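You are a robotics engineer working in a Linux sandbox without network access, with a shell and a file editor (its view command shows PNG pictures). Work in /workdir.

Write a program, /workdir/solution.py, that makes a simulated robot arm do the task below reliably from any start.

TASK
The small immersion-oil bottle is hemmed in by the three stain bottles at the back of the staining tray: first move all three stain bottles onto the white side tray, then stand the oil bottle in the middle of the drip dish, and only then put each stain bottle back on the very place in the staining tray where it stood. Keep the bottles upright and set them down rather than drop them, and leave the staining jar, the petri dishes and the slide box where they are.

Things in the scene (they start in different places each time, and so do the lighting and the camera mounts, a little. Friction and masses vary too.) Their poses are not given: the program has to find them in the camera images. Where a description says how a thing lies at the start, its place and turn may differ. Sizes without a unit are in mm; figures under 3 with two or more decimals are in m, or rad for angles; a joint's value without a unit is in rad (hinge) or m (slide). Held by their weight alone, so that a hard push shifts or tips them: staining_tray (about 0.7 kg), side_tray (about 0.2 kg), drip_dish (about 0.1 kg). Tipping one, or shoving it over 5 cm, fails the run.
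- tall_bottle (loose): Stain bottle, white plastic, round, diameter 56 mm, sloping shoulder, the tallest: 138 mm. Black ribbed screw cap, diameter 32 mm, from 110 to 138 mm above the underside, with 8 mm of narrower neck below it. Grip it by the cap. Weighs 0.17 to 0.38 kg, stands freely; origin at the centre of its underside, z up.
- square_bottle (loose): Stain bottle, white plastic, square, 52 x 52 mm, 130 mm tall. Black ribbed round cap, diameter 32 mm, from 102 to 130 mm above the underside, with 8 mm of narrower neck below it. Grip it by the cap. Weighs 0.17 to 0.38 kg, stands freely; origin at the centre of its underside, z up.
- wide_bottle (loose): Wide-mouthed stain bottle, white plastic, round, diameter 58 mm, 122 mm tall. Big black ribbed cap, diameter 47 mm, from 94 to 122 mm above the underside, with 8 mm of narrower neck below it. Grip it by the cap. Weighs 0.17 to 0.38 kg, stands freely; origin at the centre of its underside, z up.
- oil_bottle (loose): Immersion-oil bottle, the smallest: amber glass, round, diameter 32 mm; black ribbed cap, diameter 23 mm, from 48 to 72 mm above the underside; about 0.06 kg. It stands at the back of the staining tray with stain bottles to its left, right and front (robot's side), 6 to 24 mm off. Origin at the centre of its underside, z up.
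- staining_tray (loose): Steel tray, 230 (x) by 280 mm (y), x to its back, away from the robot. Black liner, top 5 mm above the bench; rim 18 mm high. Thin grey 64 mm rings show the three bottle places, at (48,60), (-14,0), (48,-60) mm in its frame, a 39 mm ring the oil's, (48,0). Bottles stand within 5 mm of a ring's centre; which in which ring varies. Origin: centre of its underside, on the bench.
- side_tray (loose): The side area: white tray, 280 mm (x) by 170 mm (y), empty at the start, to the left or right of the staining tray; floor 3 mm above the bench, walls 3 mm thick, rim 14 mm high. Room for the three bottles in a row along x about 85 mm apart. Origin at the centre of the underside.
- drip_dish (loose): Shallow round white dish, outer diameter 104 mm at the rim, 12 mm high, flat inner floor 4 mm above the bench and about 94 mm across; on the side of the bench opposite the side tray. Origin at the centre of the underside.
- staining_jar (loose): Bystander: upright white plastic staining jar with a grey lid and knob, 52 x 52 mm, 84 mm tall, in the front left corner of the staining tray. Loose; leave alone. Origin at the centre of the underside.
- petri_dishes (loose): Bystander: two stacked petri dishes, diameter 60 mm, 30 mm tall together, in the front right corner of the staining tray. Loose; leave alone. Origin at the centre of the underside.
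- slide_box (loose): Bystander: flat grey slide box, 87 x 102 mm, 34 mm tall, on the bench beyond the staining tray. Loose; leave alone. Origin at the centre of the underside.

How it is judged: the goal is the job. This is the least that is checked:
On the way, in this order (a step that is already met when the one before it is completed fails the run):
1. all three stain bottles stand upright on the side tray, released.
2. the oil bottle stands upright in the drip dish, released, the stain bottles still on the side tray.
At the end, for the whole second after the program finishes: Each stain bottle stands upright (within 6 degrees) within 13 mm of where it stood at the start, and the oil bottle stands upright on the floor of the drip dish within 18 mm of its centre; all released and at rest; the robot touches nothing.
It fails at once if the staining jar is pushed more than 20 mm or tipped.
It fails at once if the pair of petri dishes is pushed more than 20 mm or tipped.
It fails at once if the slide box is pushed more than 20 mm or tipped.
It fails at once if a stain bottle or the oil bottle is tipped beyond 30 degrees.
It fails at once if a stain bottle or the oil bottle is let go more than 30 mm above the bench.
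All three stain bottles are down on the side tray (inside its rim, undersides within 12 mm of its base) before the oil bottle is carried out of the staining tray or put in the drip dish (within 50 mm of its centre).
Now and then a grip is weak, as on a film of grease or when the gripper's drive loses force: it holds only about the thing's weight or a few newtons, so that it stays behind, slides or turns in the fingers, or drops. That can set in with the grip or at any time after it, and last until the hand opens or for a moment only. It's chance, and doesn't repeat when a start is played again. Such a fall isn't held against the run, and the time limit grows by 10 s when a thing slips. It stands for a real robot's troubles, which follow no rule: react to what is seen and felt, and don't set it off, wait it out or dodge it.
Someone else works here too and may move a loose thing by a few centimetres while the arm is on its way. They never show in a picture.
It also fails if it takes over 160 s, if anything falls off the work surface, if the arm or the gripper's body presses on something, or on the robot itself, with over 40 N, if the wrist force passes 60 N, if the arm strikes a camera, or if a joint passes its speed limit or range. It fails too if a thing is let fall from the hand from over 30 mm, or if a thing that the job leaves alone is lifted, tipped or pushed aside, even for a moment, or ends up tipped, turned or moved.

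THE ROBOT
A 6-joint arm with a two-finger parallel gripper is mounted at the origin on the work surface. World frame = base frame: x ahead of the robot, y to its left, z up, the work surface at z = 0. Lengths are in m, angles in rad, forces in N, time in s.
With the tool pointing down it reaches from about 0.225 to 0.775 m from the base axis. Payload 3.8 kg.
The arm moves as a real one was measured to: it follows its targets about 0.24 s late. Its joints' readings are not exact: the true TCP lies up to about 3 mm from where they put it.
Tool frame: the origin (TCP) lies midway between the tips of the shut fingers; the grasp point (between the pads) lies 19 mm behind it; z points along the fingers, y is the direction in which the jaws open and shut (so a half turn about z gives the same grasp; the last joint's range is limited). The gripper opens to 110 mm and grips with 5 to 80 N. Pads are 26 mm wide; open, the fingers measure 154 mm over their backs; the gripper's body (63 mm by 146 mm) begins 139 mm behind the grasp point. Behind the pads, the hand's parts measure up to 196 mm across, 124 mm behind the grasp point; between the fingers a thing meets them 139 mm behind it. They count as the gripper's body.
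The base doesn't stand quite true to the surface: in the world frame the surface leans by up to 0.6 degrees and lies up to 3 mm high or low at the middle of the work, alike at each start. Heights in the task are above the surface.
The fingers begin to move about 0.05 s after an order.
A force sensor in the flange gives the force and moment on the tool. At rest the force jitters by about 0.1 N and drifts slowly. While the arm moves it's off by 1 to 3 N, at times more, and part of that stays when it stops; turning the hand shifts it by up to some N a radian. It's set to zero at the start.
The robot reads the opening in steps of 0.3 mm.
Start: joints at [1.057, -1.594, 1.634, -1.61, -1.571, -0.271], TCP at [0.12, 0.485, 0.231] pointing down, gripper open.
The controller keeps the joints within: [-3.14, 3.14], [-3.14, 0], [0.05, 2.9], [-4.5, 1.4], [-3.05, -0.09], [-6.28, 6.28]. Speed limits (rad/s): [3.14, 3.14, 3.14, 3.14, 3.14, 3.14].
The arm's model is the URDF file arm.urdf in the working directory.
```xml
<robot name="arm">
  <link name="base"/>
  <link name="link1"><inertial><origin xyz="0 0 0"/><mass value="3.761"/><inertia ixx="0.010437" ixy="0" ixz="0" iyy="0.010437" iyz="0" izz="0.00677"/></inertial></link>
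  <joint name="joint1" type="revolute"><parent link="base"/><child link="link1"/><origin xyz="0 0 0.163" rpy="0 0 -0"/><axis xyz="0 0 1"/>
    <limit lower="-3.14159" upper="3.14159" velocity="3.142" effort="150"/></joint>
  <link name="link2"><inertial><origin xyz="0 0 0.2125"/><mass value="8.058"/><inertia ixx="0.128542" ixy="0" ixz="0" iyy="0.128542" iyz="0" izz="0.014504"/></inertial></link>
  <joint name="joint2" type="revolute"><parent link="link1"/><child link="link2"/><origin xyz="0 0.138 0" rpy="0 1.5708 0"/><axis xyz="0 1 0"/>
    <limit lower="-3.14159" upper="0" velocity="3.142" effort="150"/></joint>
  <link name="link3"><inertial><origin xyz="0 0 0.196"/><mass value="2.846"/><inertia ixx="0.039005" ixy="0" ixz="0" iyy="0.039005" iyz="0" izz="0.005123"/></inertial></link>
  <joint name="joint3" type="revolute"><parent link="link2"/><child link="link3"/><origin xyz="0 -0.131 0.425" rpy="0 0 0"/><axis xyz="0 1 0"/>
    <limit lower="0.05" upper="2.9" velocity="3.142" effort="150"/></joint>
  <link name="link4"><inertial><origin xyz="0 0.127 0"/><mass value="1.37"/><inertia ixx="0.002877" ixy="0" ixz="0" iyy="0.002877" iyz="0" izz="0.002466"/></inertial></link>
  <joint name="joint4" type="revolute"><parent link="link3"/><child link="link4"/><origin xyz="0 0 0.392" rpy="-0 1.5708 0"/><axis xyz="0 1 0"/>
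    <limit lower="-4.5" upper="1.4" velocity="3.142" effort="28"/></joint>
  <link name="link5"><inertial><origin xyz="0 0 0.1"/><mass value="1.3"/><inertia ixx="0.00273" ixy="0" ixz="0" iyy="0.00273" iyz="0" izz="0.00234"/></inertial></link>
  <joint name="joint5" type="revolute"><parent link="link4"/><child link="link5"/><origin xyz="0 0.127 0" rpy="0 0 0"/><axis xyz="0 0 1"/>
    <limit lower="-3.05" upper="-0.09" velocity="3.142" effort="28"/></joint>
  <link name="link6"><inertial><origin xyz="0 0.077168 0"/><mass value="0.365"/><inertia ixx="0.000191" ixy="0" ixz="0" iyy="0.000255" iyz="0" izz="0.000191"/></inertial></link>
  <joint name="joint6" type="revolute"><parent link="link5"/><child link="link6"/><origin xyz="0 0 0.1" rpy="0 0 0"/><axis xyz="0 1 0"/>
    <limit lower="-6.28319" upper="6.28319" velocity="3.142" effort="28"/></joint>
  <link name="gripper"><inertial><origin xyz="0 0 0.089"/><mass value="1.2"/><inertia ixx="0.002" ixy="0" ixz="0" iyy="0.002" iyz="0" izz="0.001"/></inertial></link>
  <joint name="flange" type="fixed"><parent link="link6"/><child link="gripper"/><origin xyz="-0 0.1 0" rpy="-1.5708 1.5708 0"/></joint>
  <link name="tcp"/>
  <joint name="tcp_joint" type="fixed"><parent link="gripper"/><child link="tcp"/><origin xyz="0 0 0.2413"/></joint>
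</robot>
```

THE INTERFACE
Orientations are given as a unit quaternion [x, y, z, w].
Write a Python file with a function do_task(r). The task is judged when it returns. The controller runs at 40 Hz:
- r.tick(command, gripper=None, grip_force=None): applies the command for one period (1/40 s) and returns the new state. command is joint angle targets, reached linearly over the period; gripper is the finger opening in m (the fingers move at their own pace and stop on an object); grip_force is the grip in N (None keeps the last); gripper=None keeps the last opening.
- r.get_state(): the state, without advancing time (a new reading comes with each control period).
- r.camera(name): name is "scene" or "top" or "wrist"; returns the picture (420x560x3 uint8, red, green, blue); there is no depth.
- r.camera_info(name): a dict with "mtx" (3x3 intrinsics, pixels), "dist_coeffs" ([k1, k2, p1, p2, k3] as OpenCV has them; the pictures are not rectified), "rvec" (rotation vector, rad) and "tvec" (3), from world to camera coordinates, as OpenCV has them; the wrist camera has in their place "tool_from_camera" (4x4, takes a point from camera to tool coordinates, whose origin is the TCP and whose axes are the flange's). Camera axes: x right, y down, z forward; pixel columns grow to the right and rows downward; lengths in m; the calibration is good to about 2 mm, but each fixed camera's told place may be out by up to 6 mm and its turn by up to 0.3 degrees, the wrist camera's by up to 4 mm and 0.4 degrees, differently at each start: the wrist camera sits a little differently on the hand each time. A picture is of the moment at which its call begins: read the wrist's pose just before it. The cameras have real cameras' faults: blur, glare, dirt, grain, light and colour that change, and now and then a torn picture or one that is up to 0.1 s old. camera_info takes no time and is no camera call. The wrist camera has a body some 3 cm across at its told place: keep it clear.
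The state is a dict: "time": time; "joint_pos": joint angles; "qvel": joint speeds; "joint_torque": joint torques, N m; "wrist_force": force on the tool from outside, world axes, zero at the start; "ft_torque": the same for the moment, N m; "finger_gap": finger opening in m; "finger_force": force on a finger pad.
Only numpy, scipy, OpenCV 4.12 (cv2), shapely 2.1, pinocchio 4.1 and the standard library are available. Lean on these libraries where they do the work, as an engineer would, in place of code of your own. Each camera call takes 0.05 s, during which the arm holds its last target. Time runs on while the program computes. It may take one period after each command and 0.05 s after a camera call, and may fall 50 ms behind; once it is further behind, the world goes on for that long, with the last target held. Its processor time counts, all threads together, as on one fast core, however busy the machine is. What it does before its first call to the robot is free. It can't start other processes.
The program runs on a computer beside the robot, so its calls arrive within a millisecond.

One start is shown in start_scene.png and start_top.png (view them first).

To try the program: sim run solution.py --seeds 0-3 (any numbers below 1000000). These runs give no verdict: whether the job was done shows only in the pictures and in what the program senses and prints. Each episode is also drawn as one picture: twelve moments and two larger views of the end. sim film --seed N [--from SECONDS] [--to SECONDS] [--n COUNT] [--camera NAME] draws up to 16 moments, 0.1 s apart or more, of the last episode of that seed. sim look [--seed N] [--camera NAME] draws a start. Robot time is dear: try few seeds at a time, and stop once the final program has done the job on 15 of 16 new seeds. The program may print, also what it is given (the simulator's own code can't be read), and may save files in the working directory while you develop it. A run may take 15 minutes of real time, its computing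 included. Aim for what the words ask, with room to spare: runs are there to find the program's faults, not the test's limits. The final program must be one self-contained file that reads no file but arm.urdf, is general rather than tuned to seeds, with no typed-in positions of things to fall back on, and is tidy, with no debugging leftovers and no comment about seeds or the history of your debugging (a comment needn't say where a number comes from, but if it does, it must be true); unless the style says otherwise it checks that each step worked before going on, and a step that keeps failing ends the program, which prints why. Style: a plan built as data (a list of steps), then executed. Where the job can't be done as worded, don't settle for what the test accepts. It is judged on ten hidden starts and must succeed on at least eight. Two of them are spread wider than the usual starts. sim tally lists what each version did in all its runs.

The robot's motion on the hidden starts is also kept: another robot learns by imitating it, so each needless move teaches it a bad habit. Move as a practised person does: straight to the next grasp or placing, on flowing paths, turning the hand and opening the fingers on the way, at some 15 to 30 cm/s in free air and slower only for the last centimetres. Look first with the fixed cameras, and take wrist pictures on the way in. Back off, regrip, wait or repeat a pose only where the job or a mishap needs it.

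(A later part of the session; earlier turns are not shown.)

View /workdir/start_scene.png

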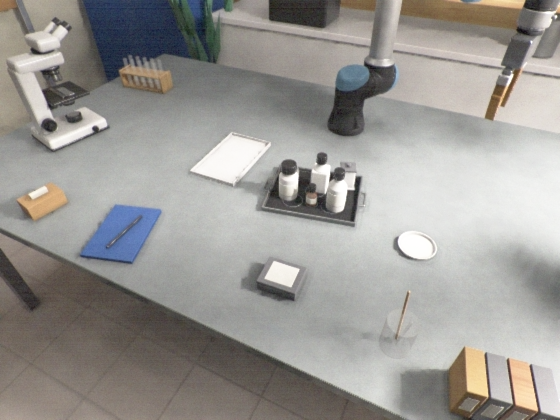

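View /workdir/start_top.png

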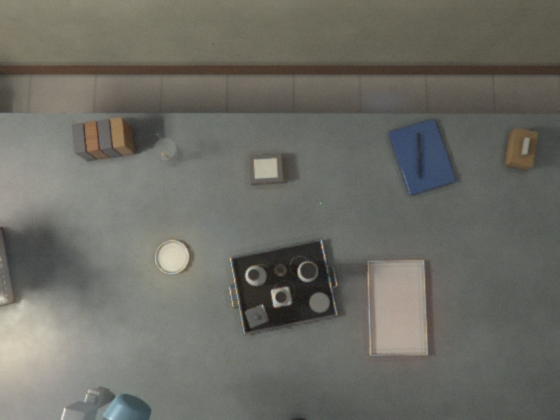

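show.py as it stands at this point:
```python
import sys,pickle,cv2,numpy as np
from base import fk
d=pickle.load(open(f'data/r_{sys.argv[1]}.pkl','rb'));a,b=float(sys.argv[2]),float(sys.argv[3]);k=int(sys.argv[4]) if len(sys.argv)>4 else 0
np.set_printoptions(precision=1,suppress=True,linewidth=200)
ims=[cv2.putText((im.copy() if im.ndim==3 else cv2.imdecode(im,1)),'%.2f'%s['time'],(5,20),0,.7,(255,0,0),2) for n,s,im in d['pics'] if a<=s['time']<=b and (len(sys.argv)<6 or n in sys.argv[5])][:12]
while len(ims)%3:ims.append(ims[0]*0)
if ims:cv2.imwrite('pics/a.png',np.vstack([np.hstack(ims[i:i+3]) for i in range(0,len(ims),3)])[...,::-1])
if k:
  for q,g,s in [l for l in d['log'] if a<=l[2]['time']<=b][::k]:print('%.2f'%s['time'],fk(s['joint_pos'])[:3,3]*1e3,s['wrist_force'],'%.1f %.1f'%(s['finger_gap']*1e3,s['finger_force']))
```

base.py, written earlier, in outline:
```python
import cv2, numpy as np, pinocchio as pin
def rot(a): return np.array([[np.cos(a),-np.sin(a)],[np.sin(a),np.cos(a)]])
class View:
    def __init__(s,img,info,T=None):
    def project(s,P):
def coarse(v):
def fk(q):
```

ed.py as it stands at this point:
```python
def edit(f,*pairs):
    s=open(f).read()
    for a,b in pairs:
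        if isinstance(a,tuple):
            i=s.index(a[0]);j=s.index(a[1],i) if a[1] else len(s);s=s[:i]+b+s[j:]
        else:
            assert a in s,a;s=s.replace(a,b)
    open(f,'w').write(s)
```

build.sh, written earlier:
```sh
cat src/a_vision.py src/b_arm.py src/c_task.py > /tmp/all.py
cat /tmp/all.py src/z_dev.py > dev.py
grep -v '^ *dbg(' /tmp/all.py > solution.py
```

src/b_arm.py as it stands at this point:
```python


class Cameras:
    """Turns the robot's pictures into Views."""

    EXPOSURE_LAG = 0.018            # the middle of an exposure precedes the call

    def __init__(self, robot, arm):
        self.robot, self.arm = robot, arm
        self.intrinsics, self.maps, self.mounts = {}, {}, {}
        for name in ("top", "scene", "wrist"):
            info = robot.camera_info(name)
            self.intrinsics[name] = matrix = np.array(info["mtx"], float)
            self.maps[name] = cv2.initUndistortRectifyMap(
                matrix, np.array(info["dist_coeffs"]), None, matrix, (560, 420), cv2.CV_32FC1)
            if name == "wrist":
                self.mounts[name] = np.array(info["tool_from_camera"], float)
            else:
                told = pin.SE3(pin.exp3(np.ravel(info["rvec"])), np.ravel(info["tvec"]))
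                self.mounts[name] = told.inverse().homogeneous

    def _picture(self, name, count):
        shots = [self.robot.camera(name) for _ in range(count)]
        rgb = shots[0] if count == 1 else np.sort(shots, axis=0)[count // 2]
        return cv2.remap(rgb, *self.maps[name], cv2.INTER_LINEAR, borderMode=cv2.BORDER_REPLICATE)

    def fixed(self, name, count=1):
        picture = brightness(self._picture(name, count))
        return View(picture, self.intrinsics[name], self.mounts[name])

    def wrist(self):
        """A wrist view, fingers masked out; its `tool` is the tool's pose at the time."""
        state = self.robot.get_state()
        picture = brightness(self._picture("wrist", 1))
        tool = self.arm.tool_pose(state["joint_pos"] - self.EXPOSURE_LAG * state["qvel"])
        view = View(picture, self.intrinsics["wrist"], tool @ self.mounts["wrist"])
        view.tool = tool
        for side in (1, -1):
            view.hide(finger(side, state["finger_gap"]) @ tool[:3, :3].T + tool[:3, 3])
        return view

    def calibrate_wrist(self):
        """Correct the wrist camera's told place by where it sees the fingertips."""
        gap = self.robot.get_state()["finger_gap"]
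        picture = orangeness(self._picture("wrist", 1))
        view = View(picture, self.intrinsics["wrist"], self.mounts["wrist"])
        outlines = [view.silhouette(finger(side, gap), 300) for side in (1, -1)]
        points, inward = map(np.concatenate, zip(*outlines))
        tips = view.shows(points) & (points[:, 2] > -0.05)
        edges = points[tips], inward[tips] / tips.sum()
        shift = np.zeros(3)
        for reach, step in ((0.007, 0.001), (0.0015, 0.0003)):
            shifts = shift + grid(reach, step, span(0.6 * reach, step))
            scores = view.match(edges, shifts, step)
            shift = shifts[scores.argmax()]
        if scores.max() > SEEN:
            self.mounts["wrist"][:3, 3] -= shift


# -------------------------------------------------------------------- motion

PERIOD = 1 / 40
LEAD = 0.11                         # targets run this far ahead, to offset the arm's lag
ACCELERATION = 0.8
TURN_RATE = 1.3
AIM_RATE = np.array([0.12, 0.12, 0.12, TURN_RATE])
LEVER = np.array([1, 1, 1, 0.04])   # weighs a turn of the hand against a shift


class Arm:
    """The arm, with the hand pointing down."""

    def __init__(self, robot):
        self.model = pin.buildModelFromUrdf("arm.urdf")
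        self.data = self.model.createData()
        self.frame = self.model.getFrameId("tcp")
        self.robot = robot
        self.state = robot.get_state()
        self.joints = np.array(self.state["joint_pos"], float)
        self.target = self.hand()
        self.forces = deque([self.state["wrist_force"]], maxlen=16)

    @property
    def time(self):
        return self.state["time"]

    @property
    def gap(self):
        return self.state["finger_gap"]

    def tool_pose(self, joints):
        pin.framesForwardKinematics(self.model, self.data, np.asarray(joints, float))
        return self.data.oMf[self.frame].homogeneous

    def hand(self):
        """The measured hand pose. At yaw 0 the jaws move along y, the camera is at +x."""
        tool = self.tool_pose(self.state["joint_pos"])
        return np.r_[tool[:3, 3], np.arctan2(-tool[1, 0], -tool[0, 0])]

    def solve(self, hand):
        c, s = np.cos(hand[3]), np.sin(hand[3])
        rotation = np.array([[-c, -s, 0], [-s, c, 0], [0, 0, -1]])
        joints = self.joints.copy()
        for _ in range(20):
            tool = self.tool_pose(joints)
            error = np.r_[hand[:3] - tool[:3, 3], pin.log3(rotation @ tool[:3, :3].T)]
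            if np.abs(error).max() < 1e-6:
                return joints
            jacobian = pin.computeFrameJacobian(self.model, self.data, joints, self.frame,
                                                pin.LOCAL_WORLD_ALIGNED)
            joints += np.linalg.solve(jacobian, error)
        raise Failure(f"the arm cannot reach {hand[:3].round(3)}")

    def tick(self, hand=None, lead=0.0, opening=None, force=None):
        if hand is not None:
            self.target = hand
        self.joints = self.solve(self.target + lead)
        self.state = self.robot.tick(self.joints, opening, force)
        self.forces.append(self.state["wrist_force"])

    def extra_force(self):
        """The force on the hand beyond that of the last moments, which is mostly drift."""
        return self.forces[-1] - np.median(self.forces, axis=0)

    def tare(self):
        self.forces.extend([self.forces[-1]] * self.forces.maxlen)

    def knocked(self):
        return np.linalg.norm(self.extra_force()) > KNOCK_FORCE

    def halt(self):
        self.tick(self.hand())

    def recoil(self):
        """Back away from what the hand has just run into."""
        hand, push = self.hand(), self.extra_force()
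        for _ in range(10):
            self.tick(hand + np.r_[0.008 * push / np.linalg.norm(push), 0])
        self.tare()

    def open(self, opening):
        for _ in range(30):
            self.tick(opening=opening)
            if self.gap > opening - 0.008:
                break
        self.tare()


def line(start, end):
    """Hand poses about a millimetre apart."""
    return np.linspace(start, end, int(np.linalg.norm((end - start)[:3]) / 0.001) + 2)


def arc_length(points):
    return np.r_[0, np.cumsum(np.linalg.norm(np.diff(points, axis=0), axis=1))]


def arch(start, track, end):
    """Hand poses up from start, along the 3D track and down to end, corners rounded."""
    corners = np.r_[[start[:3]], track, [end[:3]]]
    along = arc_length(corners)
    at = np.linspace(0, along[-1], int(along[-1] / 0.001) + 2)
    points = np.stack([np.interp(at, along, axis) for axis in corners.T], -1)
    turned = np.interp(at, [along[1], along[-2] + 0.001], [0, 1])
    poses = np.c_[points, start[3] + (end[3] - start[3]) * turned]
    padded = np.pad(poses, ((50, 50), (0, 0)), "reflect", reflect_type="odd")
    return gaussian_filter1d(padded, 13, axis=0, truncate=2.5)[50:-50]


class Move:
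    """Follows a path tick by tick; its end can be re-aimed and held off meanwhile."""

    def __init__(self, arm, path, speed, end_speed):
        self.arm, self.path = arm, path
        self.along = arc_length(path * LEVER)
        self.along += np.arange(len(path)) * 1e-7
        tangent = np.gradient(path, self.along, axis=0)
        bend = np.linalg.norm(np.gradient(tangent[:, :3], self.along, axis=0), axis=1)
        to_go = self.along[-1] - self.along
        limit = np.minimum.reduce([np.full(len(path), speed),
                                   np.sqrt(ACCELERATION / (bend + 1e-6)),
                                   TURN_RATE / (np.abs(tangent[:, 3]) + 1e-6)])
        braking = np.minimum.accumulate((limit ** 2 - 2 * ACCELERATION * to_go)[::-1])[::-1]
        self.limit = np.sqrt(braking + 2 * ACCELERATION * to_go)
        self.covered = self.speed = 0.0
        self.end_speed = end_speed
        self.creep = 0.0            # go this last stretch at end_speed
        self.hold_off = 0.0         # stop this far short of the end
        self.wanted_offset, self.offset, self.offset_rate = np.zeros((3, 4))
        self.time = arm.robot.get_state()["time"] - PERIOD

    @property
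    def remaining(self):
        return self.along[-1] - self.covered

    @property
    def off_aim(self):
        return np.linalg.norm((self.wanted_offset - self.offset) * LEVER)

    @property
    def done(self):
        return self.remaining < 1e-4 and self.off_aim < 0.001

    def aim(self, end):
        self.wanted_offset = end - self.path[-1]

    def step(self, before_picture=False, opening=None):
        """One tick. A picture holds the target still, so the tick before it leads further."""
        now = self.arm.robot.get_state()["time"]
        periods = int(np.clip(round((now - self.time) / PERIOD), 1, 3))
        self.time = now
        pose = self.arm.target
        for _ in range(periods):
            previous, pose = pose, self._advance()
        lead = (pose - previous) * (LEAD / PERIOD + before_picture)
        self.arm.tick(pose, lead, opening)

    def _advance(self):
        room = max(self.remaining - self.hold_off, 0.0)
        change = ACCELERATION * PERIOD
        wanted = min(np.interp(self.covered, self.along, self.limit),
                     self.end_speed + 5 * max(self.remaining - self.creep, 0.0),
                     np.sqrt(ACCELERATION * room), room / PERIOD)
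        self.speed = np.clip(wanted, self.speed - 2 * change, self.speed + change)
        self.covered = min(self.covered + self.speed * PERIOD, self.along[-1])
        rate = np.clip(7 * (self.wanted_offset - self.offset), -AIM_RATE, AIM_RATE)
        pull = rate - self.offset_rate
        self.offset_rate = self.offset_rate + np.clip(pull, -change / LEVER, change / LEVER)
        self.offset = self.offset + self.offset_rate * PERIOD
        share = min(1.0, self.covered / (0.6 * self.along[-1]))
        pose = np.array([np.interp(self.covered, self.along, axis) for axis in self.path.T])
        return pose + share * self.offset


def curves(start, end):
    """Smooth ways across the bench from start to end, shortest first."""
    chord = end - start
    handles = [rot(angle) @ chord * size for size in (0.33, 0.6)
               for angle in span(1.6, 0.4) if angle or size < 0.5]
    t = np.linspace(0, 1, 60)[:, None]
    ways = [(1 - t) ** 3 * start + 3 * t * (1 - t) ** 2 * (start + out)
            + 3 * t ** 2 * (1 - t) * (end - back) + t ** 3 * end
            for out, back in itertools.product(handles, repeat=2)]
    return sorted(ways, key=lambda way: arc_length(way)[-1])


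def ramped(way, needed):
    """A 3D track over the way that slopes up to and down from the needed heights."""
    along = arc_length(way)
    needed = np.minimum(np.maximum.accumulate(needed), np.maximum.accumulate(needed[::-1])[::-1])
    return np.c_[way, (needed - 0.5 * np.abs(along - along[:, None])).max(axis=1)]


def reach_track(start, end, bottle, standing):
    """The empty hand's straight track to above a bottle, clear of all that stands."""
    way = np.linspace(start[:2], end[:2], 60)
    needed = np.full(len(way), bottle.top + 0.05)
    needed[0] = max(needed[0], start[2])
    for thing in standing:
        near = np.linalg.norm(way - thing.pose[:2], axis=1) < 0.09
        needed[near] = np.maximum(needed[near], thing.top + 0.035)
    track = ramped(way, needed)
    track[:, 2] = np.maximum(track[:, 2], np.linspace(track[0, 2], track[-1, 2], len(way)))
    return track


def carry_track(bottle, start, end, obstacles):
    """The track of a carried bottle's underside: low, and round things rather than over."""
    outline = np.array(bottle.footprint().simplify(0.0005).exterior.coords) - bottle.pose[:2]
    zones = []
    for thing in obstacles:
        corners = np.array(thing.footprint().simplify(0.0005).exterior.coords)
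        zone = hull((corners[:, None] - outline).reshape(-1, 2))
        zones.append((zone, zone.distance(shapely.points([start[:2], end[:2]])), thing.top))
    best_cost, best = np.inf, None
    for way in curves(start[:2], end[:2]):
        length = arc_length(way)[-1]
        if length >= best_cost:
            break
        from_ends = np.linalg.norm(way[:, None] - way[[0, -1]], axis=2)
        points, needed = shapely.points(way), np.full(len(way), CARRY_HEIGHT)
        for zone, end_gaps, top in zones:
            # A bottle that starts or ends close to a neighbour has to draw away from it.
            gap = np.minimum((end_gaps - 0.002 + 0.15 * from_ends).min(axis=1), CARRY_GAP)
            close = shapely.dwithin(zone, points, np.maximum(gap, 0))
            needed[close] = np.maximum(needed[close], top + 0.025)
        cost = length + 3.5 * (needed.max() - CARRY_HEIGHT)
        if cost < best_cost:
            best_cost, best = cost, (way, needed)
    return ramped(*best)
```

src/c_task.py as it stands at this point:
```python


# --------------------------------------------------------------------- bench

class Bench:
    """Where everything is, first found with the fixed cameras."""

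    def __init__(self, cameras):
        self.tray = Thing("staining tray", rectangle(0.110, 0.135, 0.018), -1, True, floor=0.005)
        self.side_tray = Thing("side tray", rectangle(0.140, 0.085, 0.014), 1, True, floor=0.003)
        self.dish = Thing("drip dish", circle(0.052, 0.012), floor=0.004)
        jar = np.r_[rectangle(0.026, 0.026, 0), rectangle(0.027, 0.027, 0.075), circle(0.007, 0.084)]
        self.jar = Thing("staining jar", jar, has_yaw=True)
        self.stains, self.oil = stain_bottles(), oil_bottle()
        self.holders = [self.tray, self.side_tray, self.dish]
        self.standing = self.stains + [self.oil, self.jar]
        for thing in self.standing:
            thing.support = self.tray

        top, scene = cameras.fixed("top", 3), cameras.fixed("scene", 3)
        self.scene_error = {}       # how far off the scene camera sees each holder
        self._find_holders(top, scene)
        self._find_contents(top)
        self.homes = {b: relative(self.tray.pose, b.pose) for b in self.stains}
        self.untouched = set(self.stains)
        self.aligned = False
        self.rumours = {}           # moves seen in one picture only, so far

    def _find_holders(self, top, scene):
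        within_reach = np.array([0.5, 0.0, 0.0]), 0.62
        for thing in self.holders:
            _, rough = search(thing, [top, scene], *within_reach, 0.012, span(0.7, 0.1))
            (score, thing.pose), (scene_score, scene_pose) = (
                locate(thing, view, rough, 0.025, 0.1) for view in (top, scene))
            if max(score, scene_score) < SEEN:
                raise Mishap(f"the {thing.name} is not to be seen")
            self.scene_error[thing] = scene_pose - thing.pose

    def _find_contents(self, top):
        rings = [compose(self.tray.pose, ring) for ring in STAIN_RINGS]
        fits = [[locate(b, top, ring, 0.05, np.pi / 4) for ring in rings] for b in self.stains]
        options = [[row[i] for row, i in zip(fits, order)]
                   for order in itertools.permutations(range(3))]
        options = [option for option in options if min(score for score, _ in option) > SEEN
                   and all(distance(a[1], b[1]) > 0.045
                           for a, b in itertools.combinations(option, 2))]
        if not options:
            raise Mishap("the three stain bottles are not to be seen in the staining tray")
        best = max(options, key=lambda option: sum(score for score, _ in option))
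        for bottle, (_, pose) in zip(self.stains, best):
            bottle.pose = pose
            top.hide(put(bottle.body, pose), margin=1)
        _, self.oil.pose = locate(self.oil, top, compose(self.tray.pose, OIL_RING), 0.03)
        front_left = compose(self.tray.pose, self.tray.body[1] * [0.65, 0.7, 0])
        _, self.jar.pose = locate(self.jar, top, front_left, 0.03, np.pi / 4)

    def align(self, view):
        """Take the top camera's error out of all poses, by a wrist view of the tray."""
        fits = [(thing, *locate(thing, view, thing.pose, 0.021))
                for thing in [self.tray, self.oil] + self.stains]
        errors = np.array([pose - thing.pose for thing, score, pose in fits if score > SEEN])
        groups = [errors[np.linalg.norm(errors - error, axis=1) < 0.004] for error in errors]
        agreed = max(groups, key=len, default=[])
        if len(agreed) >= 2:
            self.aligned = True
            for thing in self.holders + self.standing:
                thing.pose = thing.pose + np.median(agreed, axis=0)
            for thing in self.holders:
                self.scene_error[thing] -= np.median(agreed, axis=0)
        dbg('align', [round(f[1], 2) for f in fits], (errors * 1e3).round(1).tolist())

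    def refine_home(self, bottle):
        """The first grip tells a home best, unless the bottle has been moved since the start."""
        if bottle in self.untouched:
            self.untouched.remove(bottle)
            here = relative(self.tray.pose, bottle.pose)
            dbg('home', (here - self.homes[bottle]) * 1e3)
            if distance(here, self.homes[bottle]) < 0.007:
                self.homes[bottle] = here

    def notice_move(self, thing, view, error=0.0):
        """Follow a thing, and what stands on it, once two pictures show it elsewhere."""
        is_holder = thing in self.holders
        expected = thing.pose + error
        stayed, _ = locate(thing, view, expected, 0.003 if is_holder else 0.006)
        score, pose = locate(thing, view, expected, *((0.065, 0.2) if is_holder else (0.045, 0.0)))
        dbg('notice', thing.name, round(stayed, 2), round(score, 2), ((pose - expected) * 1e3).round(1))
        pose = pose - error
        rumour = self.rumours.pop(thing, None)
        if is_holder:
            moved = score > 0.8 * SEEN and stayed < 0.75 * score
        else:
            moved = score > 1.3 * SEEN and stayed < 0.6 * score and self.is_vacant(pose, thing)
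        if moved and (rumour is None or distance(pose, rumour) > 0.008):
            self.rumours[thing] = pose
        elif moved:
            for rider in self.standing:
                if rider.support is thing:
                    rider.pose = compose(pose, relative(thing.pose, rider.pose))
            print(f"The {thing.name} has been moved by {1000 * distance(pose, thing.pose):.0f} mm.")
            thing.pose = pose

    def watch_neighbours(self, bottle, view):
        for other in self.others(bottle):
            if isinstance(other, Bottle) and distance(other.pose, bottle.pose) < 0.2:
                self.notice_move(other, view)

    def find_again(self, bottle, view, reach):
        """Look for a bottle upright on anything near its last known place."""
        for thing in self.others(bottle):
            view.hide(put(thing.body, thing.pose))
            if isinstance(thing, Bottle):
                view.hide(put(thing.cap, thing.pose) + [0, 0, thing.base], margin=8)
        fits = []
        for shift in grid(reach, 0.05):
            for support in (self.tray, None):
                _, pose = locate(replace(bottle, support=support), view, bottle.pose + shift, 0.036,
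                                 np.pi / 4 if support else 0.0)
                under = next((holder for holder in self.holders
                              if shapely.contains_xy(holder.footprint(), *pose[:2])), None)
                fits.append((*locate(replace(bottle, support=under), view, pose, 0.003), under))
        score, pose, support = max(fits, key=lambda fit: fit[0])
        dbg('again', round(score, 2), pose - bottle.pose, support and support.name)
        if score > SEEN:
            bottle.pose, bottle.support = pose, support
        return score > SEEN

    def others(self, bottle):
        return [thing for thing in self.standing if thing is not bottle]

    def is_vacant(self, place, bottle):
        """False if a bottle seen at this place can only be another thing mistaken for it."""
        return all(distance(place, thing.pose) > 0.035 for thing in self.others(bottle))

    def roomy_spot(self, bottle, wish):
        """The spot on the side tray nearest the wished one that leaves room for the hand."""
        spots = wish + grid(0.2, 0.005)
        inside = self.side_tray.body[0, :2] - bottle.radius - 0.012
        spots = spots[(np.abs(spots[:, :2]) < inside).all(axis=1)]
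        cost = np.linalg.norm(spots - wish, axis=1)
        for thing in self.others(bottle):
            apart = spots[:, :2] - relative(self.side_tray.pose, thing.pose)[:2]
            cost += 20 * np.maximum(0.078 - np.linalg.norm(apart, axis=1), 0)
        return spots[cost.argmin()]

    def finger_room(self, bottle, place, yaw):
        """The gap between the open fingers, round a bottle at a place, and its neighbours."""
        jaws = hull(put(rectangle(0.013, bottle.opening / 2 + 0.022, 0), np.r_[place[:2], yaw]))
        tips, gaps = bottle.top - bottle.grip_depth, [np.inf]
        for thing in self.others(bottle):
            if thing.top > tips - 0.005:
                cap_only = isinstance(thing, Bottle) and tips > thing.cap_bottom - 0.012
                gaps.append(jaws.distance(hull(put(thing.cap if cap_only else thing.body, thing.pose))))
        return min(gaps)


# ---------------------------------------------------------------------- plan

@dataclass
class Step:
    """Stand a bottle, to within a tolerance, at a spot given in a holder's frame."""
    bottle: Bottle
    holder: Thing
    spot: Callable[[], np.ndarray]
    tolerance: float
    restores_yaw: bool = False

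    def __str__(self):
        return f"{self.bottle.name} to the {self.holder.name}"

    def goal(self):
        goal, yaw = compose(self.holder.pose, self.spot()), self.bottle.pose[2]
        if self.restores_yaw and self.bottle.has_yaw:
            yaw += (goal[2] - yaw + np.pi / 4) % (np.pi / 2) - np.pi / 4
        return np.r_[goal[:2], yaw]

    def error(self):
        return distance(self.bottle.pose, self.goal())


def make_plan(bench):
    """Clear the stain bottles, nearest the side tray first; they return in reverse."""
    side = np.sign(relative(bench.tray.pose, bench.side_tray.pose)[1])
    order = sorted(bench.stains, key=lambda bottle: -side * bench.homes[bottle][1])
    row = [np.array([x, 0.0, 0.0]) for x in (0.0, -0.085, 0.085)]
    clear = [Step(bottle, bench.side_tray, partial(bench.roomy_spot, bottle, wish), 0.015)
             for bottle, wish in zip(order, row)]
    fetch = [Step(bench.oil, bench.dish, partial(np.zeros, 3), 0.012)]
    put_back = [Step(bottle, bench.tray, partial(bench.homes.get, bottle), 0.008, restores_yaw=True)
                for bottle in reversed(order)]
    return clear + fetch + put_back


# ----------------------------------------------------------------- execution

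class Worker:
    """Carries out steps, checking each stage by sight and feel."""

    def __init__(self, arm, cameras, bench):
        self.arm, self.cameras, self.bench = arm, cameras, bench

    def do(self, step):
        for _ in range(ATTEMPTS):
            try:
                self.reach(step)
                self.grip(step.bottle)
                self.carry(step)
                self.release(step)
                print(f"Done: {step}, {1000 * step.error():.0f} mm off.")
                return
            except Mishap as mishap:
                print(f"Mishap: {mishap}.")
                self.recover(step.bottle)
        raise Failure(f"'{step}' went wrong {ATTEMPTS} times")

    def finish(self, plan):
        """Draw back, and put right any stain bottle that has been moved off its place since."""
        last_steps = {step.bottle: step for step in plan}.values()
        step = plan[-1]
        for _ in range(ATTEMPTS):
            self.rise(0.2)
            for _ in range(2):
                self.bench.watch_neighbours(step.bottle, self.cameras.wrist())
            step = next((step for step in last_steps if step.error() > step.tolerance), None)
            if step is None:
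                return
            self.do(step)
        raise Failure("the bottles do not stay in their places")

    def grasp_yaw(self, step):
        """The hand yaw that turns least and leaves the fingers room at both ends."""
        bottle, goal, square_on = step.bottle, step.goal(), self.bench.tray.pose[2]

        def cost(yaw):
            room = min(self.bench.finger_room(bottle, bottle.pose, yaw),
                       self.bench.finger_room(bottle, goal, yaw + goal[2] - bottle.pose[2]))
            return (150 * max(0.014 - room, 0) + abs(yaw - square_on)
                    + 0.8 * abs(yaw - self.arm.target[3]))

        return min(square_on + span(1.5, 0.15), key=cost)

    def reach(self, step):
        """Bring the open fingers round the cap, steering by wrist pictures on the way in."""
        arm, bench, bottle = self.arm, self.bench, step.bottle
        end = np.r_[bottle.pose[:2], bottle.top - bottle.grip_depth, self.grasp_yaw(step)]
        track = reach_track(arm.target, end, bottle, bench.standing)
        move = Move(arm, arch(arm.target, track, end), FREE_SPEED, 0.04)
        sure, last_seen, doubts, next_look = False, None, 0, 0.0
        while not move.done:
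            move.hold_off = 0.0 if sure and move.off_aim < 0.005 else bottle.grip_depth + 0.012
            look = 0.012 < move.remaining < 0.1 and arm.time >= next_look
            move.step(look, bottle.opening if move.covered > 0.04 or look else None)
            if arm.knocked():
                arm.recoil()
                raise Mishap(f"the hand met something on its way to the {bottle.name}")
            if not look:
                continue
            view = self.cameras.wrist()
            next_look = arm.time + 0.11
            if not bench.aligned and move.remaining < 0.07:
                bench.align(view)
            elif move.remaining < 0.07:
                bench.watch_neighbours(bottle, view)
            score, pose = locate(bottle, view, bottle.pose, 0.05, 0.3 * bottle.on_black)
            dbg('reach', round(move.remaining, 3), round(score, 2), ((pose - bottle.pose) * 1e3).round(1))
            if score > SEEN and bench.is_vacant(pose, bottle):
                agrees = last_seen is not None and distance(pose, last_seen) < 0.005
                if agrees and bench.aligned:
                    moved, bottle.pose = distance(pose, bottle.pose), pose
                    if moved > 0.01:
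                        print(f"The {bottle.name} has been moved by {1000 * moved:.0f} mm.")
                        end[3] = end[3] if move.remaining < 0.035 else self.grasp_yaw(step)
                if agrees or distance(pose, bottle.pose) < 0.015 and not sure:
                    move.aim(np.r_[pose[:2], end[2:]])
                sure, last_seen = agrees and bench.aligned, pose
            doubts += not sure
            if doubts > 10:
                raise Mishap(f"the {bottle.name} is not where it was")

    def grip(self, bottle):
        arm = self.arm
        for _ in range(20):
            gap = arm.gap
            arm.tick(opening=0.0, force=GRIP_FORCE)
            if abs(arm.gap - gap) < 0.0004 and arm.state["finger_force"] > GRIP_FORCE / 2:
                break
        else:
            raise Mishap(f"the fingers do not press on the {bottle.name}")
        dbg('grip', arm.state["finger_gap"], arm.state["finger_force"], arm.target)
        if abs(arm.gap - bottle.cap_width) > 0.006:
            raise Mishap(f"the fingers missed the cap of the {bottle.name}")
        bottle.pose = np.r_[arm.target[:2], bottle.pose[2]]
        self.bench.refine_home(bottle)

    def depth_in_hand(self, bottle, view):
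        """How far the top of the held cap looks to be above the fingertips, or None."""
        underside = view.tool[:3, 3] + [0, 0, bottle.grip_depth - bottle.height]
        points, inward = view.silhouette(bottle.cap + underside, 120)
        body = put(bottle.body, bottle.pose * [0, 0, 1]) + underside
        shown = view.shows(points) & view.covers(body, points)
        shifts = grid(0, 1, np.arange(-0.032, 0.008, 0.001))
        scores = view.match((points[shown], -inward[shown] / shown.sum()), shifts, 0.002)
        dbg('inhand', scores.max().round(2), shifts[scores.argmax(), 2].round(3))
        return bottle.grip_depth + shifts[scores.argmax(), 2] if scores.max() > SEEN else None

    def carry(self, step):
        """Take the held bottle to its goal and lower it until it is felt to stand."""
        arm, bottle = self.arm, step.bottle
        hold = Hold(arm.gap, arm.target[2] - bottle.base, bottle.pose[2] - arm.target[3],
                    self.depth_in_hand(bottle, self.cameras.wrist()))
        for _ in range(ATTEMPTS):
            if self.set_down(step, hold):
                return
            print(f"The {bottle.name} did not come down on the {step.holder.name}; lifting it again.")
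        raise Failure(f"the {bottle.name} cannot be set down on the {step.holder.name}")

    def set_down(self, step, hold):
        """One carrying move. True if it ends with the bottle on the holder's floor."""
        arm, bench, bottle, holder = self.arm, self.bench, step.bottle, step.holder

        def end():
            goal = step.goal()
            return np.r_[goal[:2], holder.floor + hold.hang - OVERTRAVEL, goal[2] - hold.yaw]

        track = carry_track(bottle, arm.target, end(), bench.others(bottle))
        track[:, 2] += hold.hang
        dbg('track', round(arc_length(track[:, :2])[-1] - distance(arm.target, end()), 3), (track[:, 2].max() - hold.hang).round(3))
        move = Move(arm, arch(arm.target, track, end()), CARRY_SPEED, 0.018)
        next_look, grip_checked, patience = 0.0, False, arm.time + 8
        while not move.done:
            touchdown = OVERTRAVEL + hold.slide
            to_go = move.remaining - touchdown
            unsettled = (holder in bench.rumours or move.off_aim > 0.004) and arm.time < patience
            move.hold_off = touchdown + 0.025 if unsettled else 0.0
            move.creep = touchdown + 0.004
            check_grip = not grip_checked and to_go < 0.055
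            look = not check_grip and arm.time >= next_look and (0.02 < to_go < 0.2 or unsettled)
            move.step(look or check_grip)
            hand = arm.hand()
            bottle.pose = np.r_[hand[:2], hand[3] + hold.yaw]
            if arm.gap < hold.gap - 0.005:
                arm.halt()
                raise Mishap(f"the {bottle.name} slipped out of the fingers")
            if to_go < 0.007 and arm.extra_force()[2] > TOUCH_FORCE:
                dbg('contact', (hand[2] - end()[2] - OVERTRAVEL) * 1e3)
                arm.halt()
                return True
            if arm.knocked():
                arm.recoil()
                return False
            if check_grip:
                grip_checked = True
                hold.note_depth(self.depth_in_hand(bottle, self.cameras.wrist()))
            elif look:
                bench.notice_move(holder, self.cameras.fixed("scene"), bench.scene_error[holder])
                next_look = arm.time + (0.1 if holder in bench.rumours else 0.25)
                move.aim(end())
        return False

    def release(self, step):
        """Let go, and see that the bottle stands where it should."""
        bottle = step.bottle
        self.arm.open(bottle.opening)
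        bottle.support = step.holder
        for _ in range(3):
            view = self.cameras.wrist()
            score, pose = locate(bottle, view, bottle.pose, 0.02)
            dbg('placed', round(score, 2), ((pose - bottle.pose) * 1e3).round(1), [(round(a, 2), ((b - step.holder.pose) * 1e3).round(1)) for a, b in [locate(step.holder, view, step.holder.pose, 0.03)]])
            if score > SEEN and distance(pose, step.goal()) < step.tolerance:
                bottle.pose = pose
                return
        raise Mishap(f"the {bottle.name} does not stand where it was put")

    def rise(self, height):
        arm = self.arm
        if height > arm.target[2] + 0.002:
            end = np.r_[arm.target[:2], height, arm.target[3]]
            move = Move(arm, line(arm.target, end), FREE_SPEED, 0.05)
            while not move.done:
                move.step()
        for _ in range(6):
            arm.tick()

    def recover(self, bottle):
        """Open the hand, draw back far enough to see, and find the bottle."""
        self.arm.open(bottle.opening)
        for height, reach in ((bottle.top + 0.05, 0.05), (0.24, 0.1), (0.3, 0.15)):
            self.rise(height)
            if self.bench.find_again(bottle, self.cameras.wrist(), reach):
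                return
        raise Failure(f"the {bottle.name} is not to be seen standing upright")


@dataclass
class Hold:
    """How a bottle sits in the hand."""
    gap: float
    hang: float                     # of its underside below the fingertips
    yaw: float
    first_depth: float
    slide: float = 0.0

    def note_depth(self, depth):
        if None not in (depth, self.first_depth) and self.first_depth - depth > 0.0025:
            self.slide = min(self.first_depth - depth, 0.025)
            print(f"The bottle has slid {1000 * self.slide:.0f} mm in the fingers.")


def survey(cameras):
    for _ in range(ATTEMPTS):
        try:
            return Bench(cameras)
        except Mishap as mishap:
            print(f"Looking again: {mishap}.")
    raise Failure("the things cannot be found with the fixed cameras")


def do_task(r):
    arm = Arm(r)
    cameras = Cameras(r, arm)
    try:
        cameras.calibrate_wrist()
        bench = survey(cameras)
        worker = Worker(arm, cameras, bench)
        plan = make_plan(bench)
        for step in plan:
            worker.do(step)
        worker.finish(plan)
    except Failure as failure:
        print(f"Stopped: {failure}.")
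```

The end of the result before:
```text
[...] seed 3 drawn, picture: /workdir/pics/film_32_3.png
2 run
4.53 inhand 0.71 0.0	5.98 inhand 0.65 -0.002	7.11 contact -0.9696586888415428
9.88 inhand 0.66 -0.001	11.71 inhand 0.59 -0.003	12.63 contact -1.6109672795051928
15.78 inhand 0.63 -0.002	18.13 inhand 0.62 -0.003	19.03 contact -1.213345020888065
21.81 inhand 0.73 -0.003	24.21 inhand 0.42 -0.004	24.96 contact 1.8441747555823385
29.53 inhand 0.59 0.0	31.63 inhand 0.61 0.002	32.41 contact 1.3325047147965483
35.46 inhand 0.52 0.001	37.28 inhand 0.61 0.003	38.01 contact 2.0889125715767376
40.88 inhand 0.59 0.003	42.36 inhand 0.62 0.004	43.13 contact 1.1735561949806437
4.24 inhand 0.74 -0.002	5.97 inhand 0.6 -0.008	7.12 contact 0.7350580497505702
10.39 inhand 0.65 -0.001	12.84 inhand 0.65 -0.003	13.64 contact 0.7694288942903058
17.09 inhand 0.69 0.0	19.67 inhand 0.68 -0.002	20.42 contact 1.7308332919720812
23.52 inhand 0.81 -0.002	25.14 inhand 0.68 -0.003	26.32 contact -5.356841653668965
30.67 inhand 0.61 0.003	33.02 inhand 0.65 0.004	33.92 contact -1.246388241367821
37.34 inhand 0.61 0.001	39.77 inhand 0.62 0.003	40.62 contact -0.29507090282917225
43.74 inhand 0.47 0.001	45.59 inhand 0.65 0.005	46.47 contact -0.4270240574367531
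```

```bash
cd /workdir; python3 show.py 250730 25.5 26.6 2 none; cat > pk.py <<'E'
import sys,pickle,numpy as np
from base import fk
from scipy.ndimage import median_filter
for h in sys.argv[1:]:
    L=pickle.load(open(f'data/r_{h}.pkl','rb'))['log'];F=np.array([l[2]['wrist_force'] for l in L]);t=np.array([l[2]['time'] for l in L])
    E=F-median_filter(F,(41,1));n=np.linalg.norm(E,axis=1)
    print(h,'; '.join('%.2f %s'%(t[i],E[i].round().astype(int)) for i in range(len(t)) if n[i]>5 and n[i]==n[max(0,i-10):i+10].max()))
    print('  gaps',[(round(float(t[i]),1),round(float(d),2)) for i,d in enumerate(np.diff(t)) if d>.08],'first',t[0])
E
python3 pk.py 250730 fb31b2; grep -E 'placed|track|grip|align' data/r_250730.txt; python3 show.py 250730 3.6 7.5 0 wrist
```

View /workdir/pics/a.png

```text
25.52 [ 533.3 -397.8   69.6] [ 0.1 -2.6 -2. ] 18.9 20.3
25.57 [ 533.2 -397.7   66.1] [ 0.6 -1.9 -2. ] 18.9 20.3
25.62 [ 533.2 -397.6   63.4] [ 0.6 -2.9 -1.4] 18.9 20.3
25.67 [ 533.3 -397.5   61.3] [ 0.3 -2.8 -0.9] 18.9 20.3
25.72 [ 533.2 -397.5   59.7] [ 0.5 -2.7 -0.5] 18.9 20.3
25.77 [ 533.2 -397.4   58.4] [ 0.6 -2.  -1.2] 18.9 20.3
25.82 [ 533.2 -397.4   57.4] [ 1.  -2.1 -1.4] 18.9 20.3
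25.87 [ 533.2 -397.4   56.4] [ 0.7 -3.3 -0.7] 18.9 20.3
25.92 [ 533.2 -397.4   55.5] [ 0.2 -2.3 -0.7] 18.9 20.3
25.97 [ 533.2 -397.4   54.6] [ 1.4 -2.1 -2.2] 18.9 20.3
26.02 [ 533.2 -397.4   53.7] [ 0.  -2.2 -1.6] 18.9 20.3
26.07 [ 533.2 -397.4   52.8] [ 0.3 -2.3  0.2] 18.9 20.3
26.12 [ 533.3 -397.5   52.1] [ 0.  -1.8  1.3] 18.9 20.3
26.17 [ 533.3 -397.5   51.3] [ 0.7 -1.8  1.4] 19.2 20.3
26.22 [ 533.3 -397.5   50.4] [ 0.2 -2.   0.6] 19.2 20.3
26.27 [ 533.3 -397.5   49.5] [-0.1 -2.1  1.2] 19.2 20.3
26.32 [ 533.4 -397.5   48.6] [ 0.5 -2.8  6.7] 18.9 25.1
26.37 [ 533.6 -397.8   48.3] [-2.  -0.8 14.4] 18.9 25.0
26.42 [ 533.7 -397.9   48.3] [ 0.3 -2.6  3.9] 22.2 1.5
26.47 [ 533.4 -397.6   47.7] [ 0.2 -1.4 -0.8] 35.9 0.0
26.52 [ 533.3 -397.4   47.6] [ 0.2 -1.7 -1. ] 45.6 0.0
250730 7.19 [-3 -3 20]; 13.72 [-5 -3 24]; 20.49 [-2 -2 16]; 26.39 [-2  2 17]; 33.99 [-3  1 15]; 37.44 [-1 -1  5]; 40.69 [-5  1 18]; 46.54 [-4  2 19]
  gaps [(47.7, 0.23)] first 0.8417
fb31b2 4.61 [-1  0  6]; 7.18 [-3  3 18]; 9.98 [-1  1  5]; 12.71 [-3  3 20]; 15.86 [-1  1  5]; 19.11 [-3  4 17]; 25.03 [-2 -1 15]; 32.48 [-5  2 24]; 35.53 [-1  2  5]; 38.08 [-2  4 23]; 43.21 [-2  4 22]
  gaps [(44.3, 0.23)] first 0.8333
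3.57 align [0.44, 0.49, 0.63, 0.13, 0.56] [[-1.2, 5.3, 0.0], [-1.2, 3.5, 0.0], [-1.8, 5.0, 0.0], [-2.5, 4.3, 0.0]]
4.24 grip 0.044336 25.001489438236604 [ 0.545 -0.055  0.101  0.034]
4.24 track 0.0 0.05
7.32 placed 0.58 [ 3.5 -2.   0. ] [(0.21, array([13.5, -2.8,  0. ]))]
10.39 grip 0.02934 25.006983633502387 [ 0.467 -0.126  0.109  0.034]
10.39 track 0.07 0.05
13.84 placed 0.64 [ 2.  -1.2  0. ] [(0.18, array([ 1.2, -1. ,  0. ]))]
17.09 grip 0.02934 25.005717480671592 [ 0.531 -0.188  0.117  0.034]
17.09 track 0.048 0.05
20.62 placed 0.58 [ 2.  -1.2  0. ] [(0.22, array([ 0. , -2.8,  0. ]))]
23.52 grip 0.019886 24.999363716924563 [ 0.548 -0.115  0.055  0.034]
23.52 track -0.0 0.05
26.52 placed 0.51 [ 3.5 -1.8  0. ] [(0.32, array([-1.2, -1.2,  0. ]))]
30.67 grip 0.028362000000000002 24.99972694844473 [0.553 0.269 0.115 0.034]
30.67 track 0.0 0.05
34.12 placed 0.5 [-0.5 -0.3  0. ] [(0.31, array([  2. , -29.5,   0. ]))]
37.34 grip 0.028362000000000002 25.003044289187528 [0.383 0.278 0.107 0.034]
37.34 track 0.065 0.05
40.82 placed 0.44 [-1.  0.  0.] [(0.21, array([-0.2, -0.5,  0. ]))]
43.74 grip 0.043684 24.993287034449168 [0.469 0.273 0.099 0.034]
43.74 track -0.0 0.05
46.67 placed 0.65 [-1.5  1.   0. ] [(0.35, array([1. , 1.3, 0. ]))]
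```

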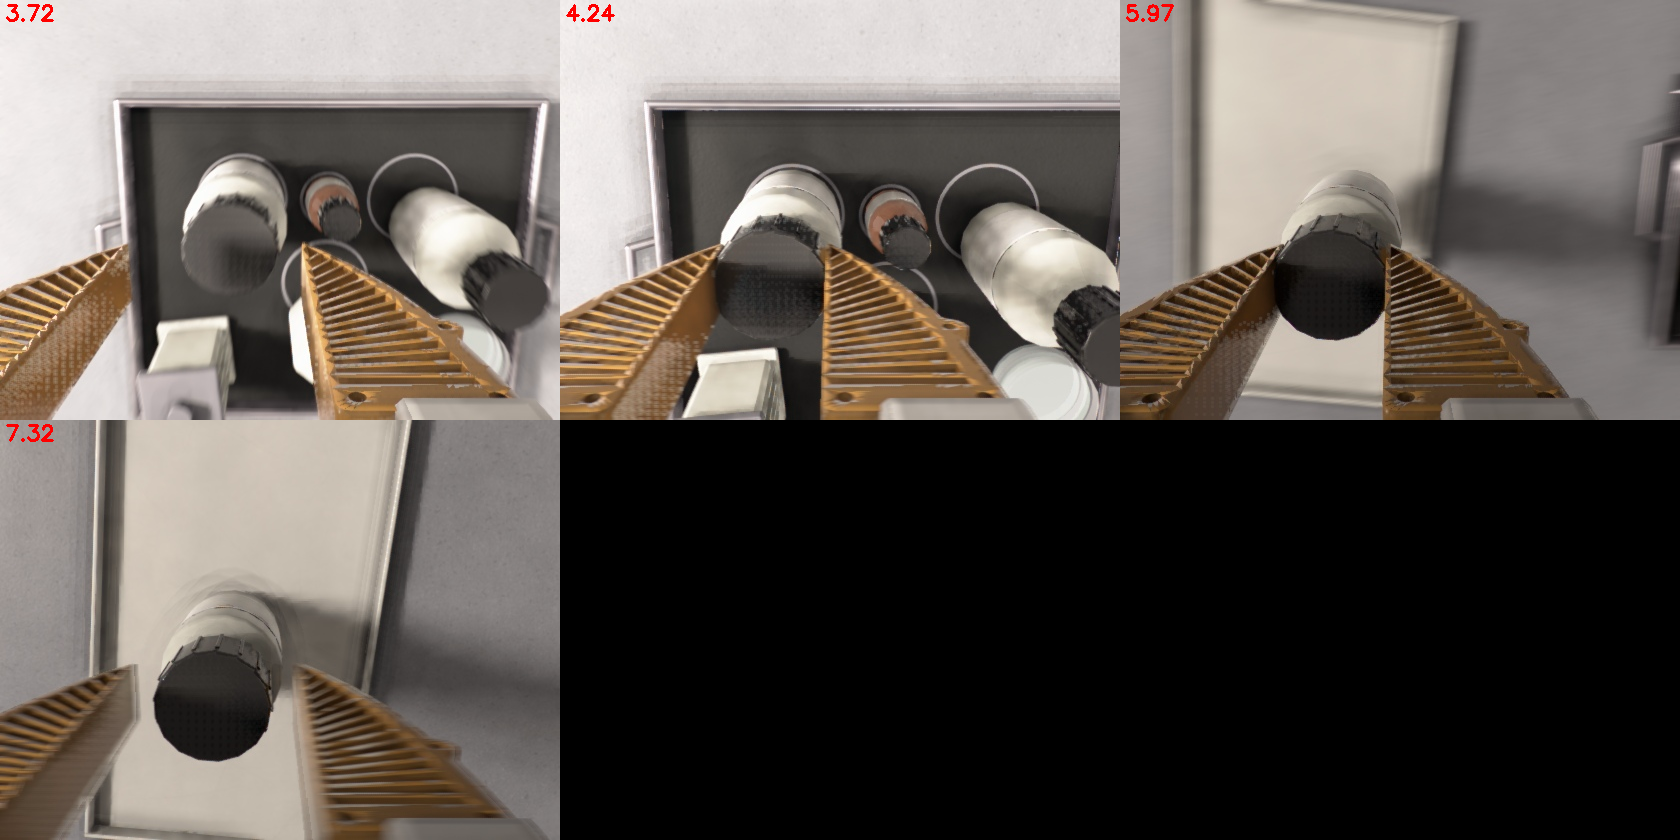

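```bash
cd /workdir; python3 - <<'E'
from ed import edit
edit('src/b_arm.py',('''        self.tick(self.hand())
''','''        """Stop where the hand is, taking back the distance the target has run ahead."""
        hand = self.hand()
        self.tick(hand, np.clip(1.5 * (hand - self.target), -0.003, 0.003))
'''))
edit('src/c_task.py',('''                move.aim(end())
        return False''','''                move.aim(end())
        return True                 # below floor level unfelt: a weak grip has given way'''),
("CARRY_SPEED, 0.018","CARRY_SPEED, 0.016"),
(("        if None not in (depth","\n\n\ndef survey"),'''        if None not in (depth, self.first_depth):
            self.slide = np.clip(self.first_depth - depth - 0.002, 0.0, 0.024)
            if self.slide > 0.006:
                print(f"The bottle seems to have slid {1000 * self.slide:.0f} mm in the fingers.")'''))
E
sh build.sh; sim run dev.py --seeds 4-12 | grep -v drawn
```

```text
seed 4: ran (49.9 s, 0.57 s of it while the program computed)
  peaks (forces smoothed over 0.04 s; joint_speed as a share of its limit): {'wrist_N': 11.77, 'joint_speed': 0.33}
  printed:
    id 24880a
    48.4 AUDIT stairay 0, sideray 1, dripish 0, talltle 2, squatle 1, widetle 2, oiloil 7, staijar 0
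seed 5: ran (49.03 s, 0.58 s of it while the program computed)
  peaks (forces smoothed over 0.04 s; joint_speed as a share of its limit): {'wrist_N': 15.46, 'joint_speed': 0.29}
  printed:
    id eaf2d5
    21.9 Mishap: the oil bottle slipped out of the fingers.
    47.5 AUDIT stairay 0, sideray 0, dripish 0, talltle 2, squatle 0, widetle 1, oiloil 4, staijar 0
seed 6: ran (50.37 s, 0.62 s of it while the program computed)
  peaks (forces smoothed over 0.04 s; joint_speed as a share of its limit): {'wrist_N': 15.35, 'joint_speed': 0.26}
  printed:
    id 67a8a1
    22.6 Mishap: the oil bottle slipped out of the fingers.
    48.8 AUDIT stairay 1, sideray 1, dripish 0, talltle 1, squatle 2, widetle 2, oiloil 2, staijar 1
seed 7: ran (47.84 s, 0.44 s of it while the program computed)
  peaks (forces smoothed over 0.04 s; joint_speed as a share of its limit): {'wrist_N': 15.65, 'joint_speed': 0.32}
  printed:
    id 964853
    46.4 AUDIT stairay 0, sideray 0, dripish 0, talltle 2, squatle 2, widetle 1, oiloil 7, staijar 0
seed 8: ran (46.37 s, 0.54 s of it while the program computed)
  peaks (forces smoothed over 0.04 s; joint_speed as a share of its limit): {'wrist_N': 17.56, 'joint_speed': 0.27}; upsets: ['side_tray was moved 16 mm at 4.8 s']
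  printed:
    id 557aa7
    5.3 The side tray has been moved by 16 mm.
    44.9 AUDIT stairay 0, sideray 16, dripish 1, talltle 1, squatle 1, widetle 2, oiloil 3, staijar 0
seed 9: ran (48.36 s, 0.51 s of it while the program computed)
  peaks (forces smoothed over 0.04 s; joint_speed as a share of its limit): {'wrist_N': 15.81, 'joint_speed': 0.28}; upsets: ['side_tray was moved 22 mm at 5.8 s']
  printed:
    id 836fa3
    6.3 The side tray has been moved by 20 mm.
    46.9 AUDIT stairay 0, sideray 22, dripish 0, talltle 1, squatle 1, widetle 2, oiloil 0, staijar 0
seed 10: ran (46.37 s, 0.47 s of it while the program computed)
  peaks (forces smoothed over 0.04 s; joint_speed as a share of its limit): {'wrist_N': 14.14, 'joint_speed': 0.29}
  printed:
    id e771a7
    44.9 AUDIT stairay 0, sideray 0, dripish 0, talltle 2, squatle 2, widetle 3, oiloil 3, staijar 0
seed 11: ran (50.15 s, 0.55 s of it while the program computed)
  peaks (forces smoothed over 0.04 s; joint_speed as a share of its limit): {'wrist_N': 14.93, 'joint_speed': 0.28}
  printed:
    id 46551d
    48.6 AUDIT stairay 0, sideray 0, dripish 0, talltle 3, squatle 2, widetle 2, oiloil 5, staijar 0
seed 12: ran (48.4 s, 0.47 s of it while the program computed)
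  peaks (forces smoothed over 0.04 s; joint_speed as a share of its limit): {'wrist_N': 18.03, 'joint_speed': 0.28}
  printed:
    id a5132c
    8.6 The square bottle has been moved by 11 mm.
    23.4 The bottle seems to have slid 24 mm in the fingers.
    47.0 AUDIT stairay 0, sideray 0, dripish 0, talltle 2, squatle 1, widetle 2, oiloil 4, staijar 0
9 run
```

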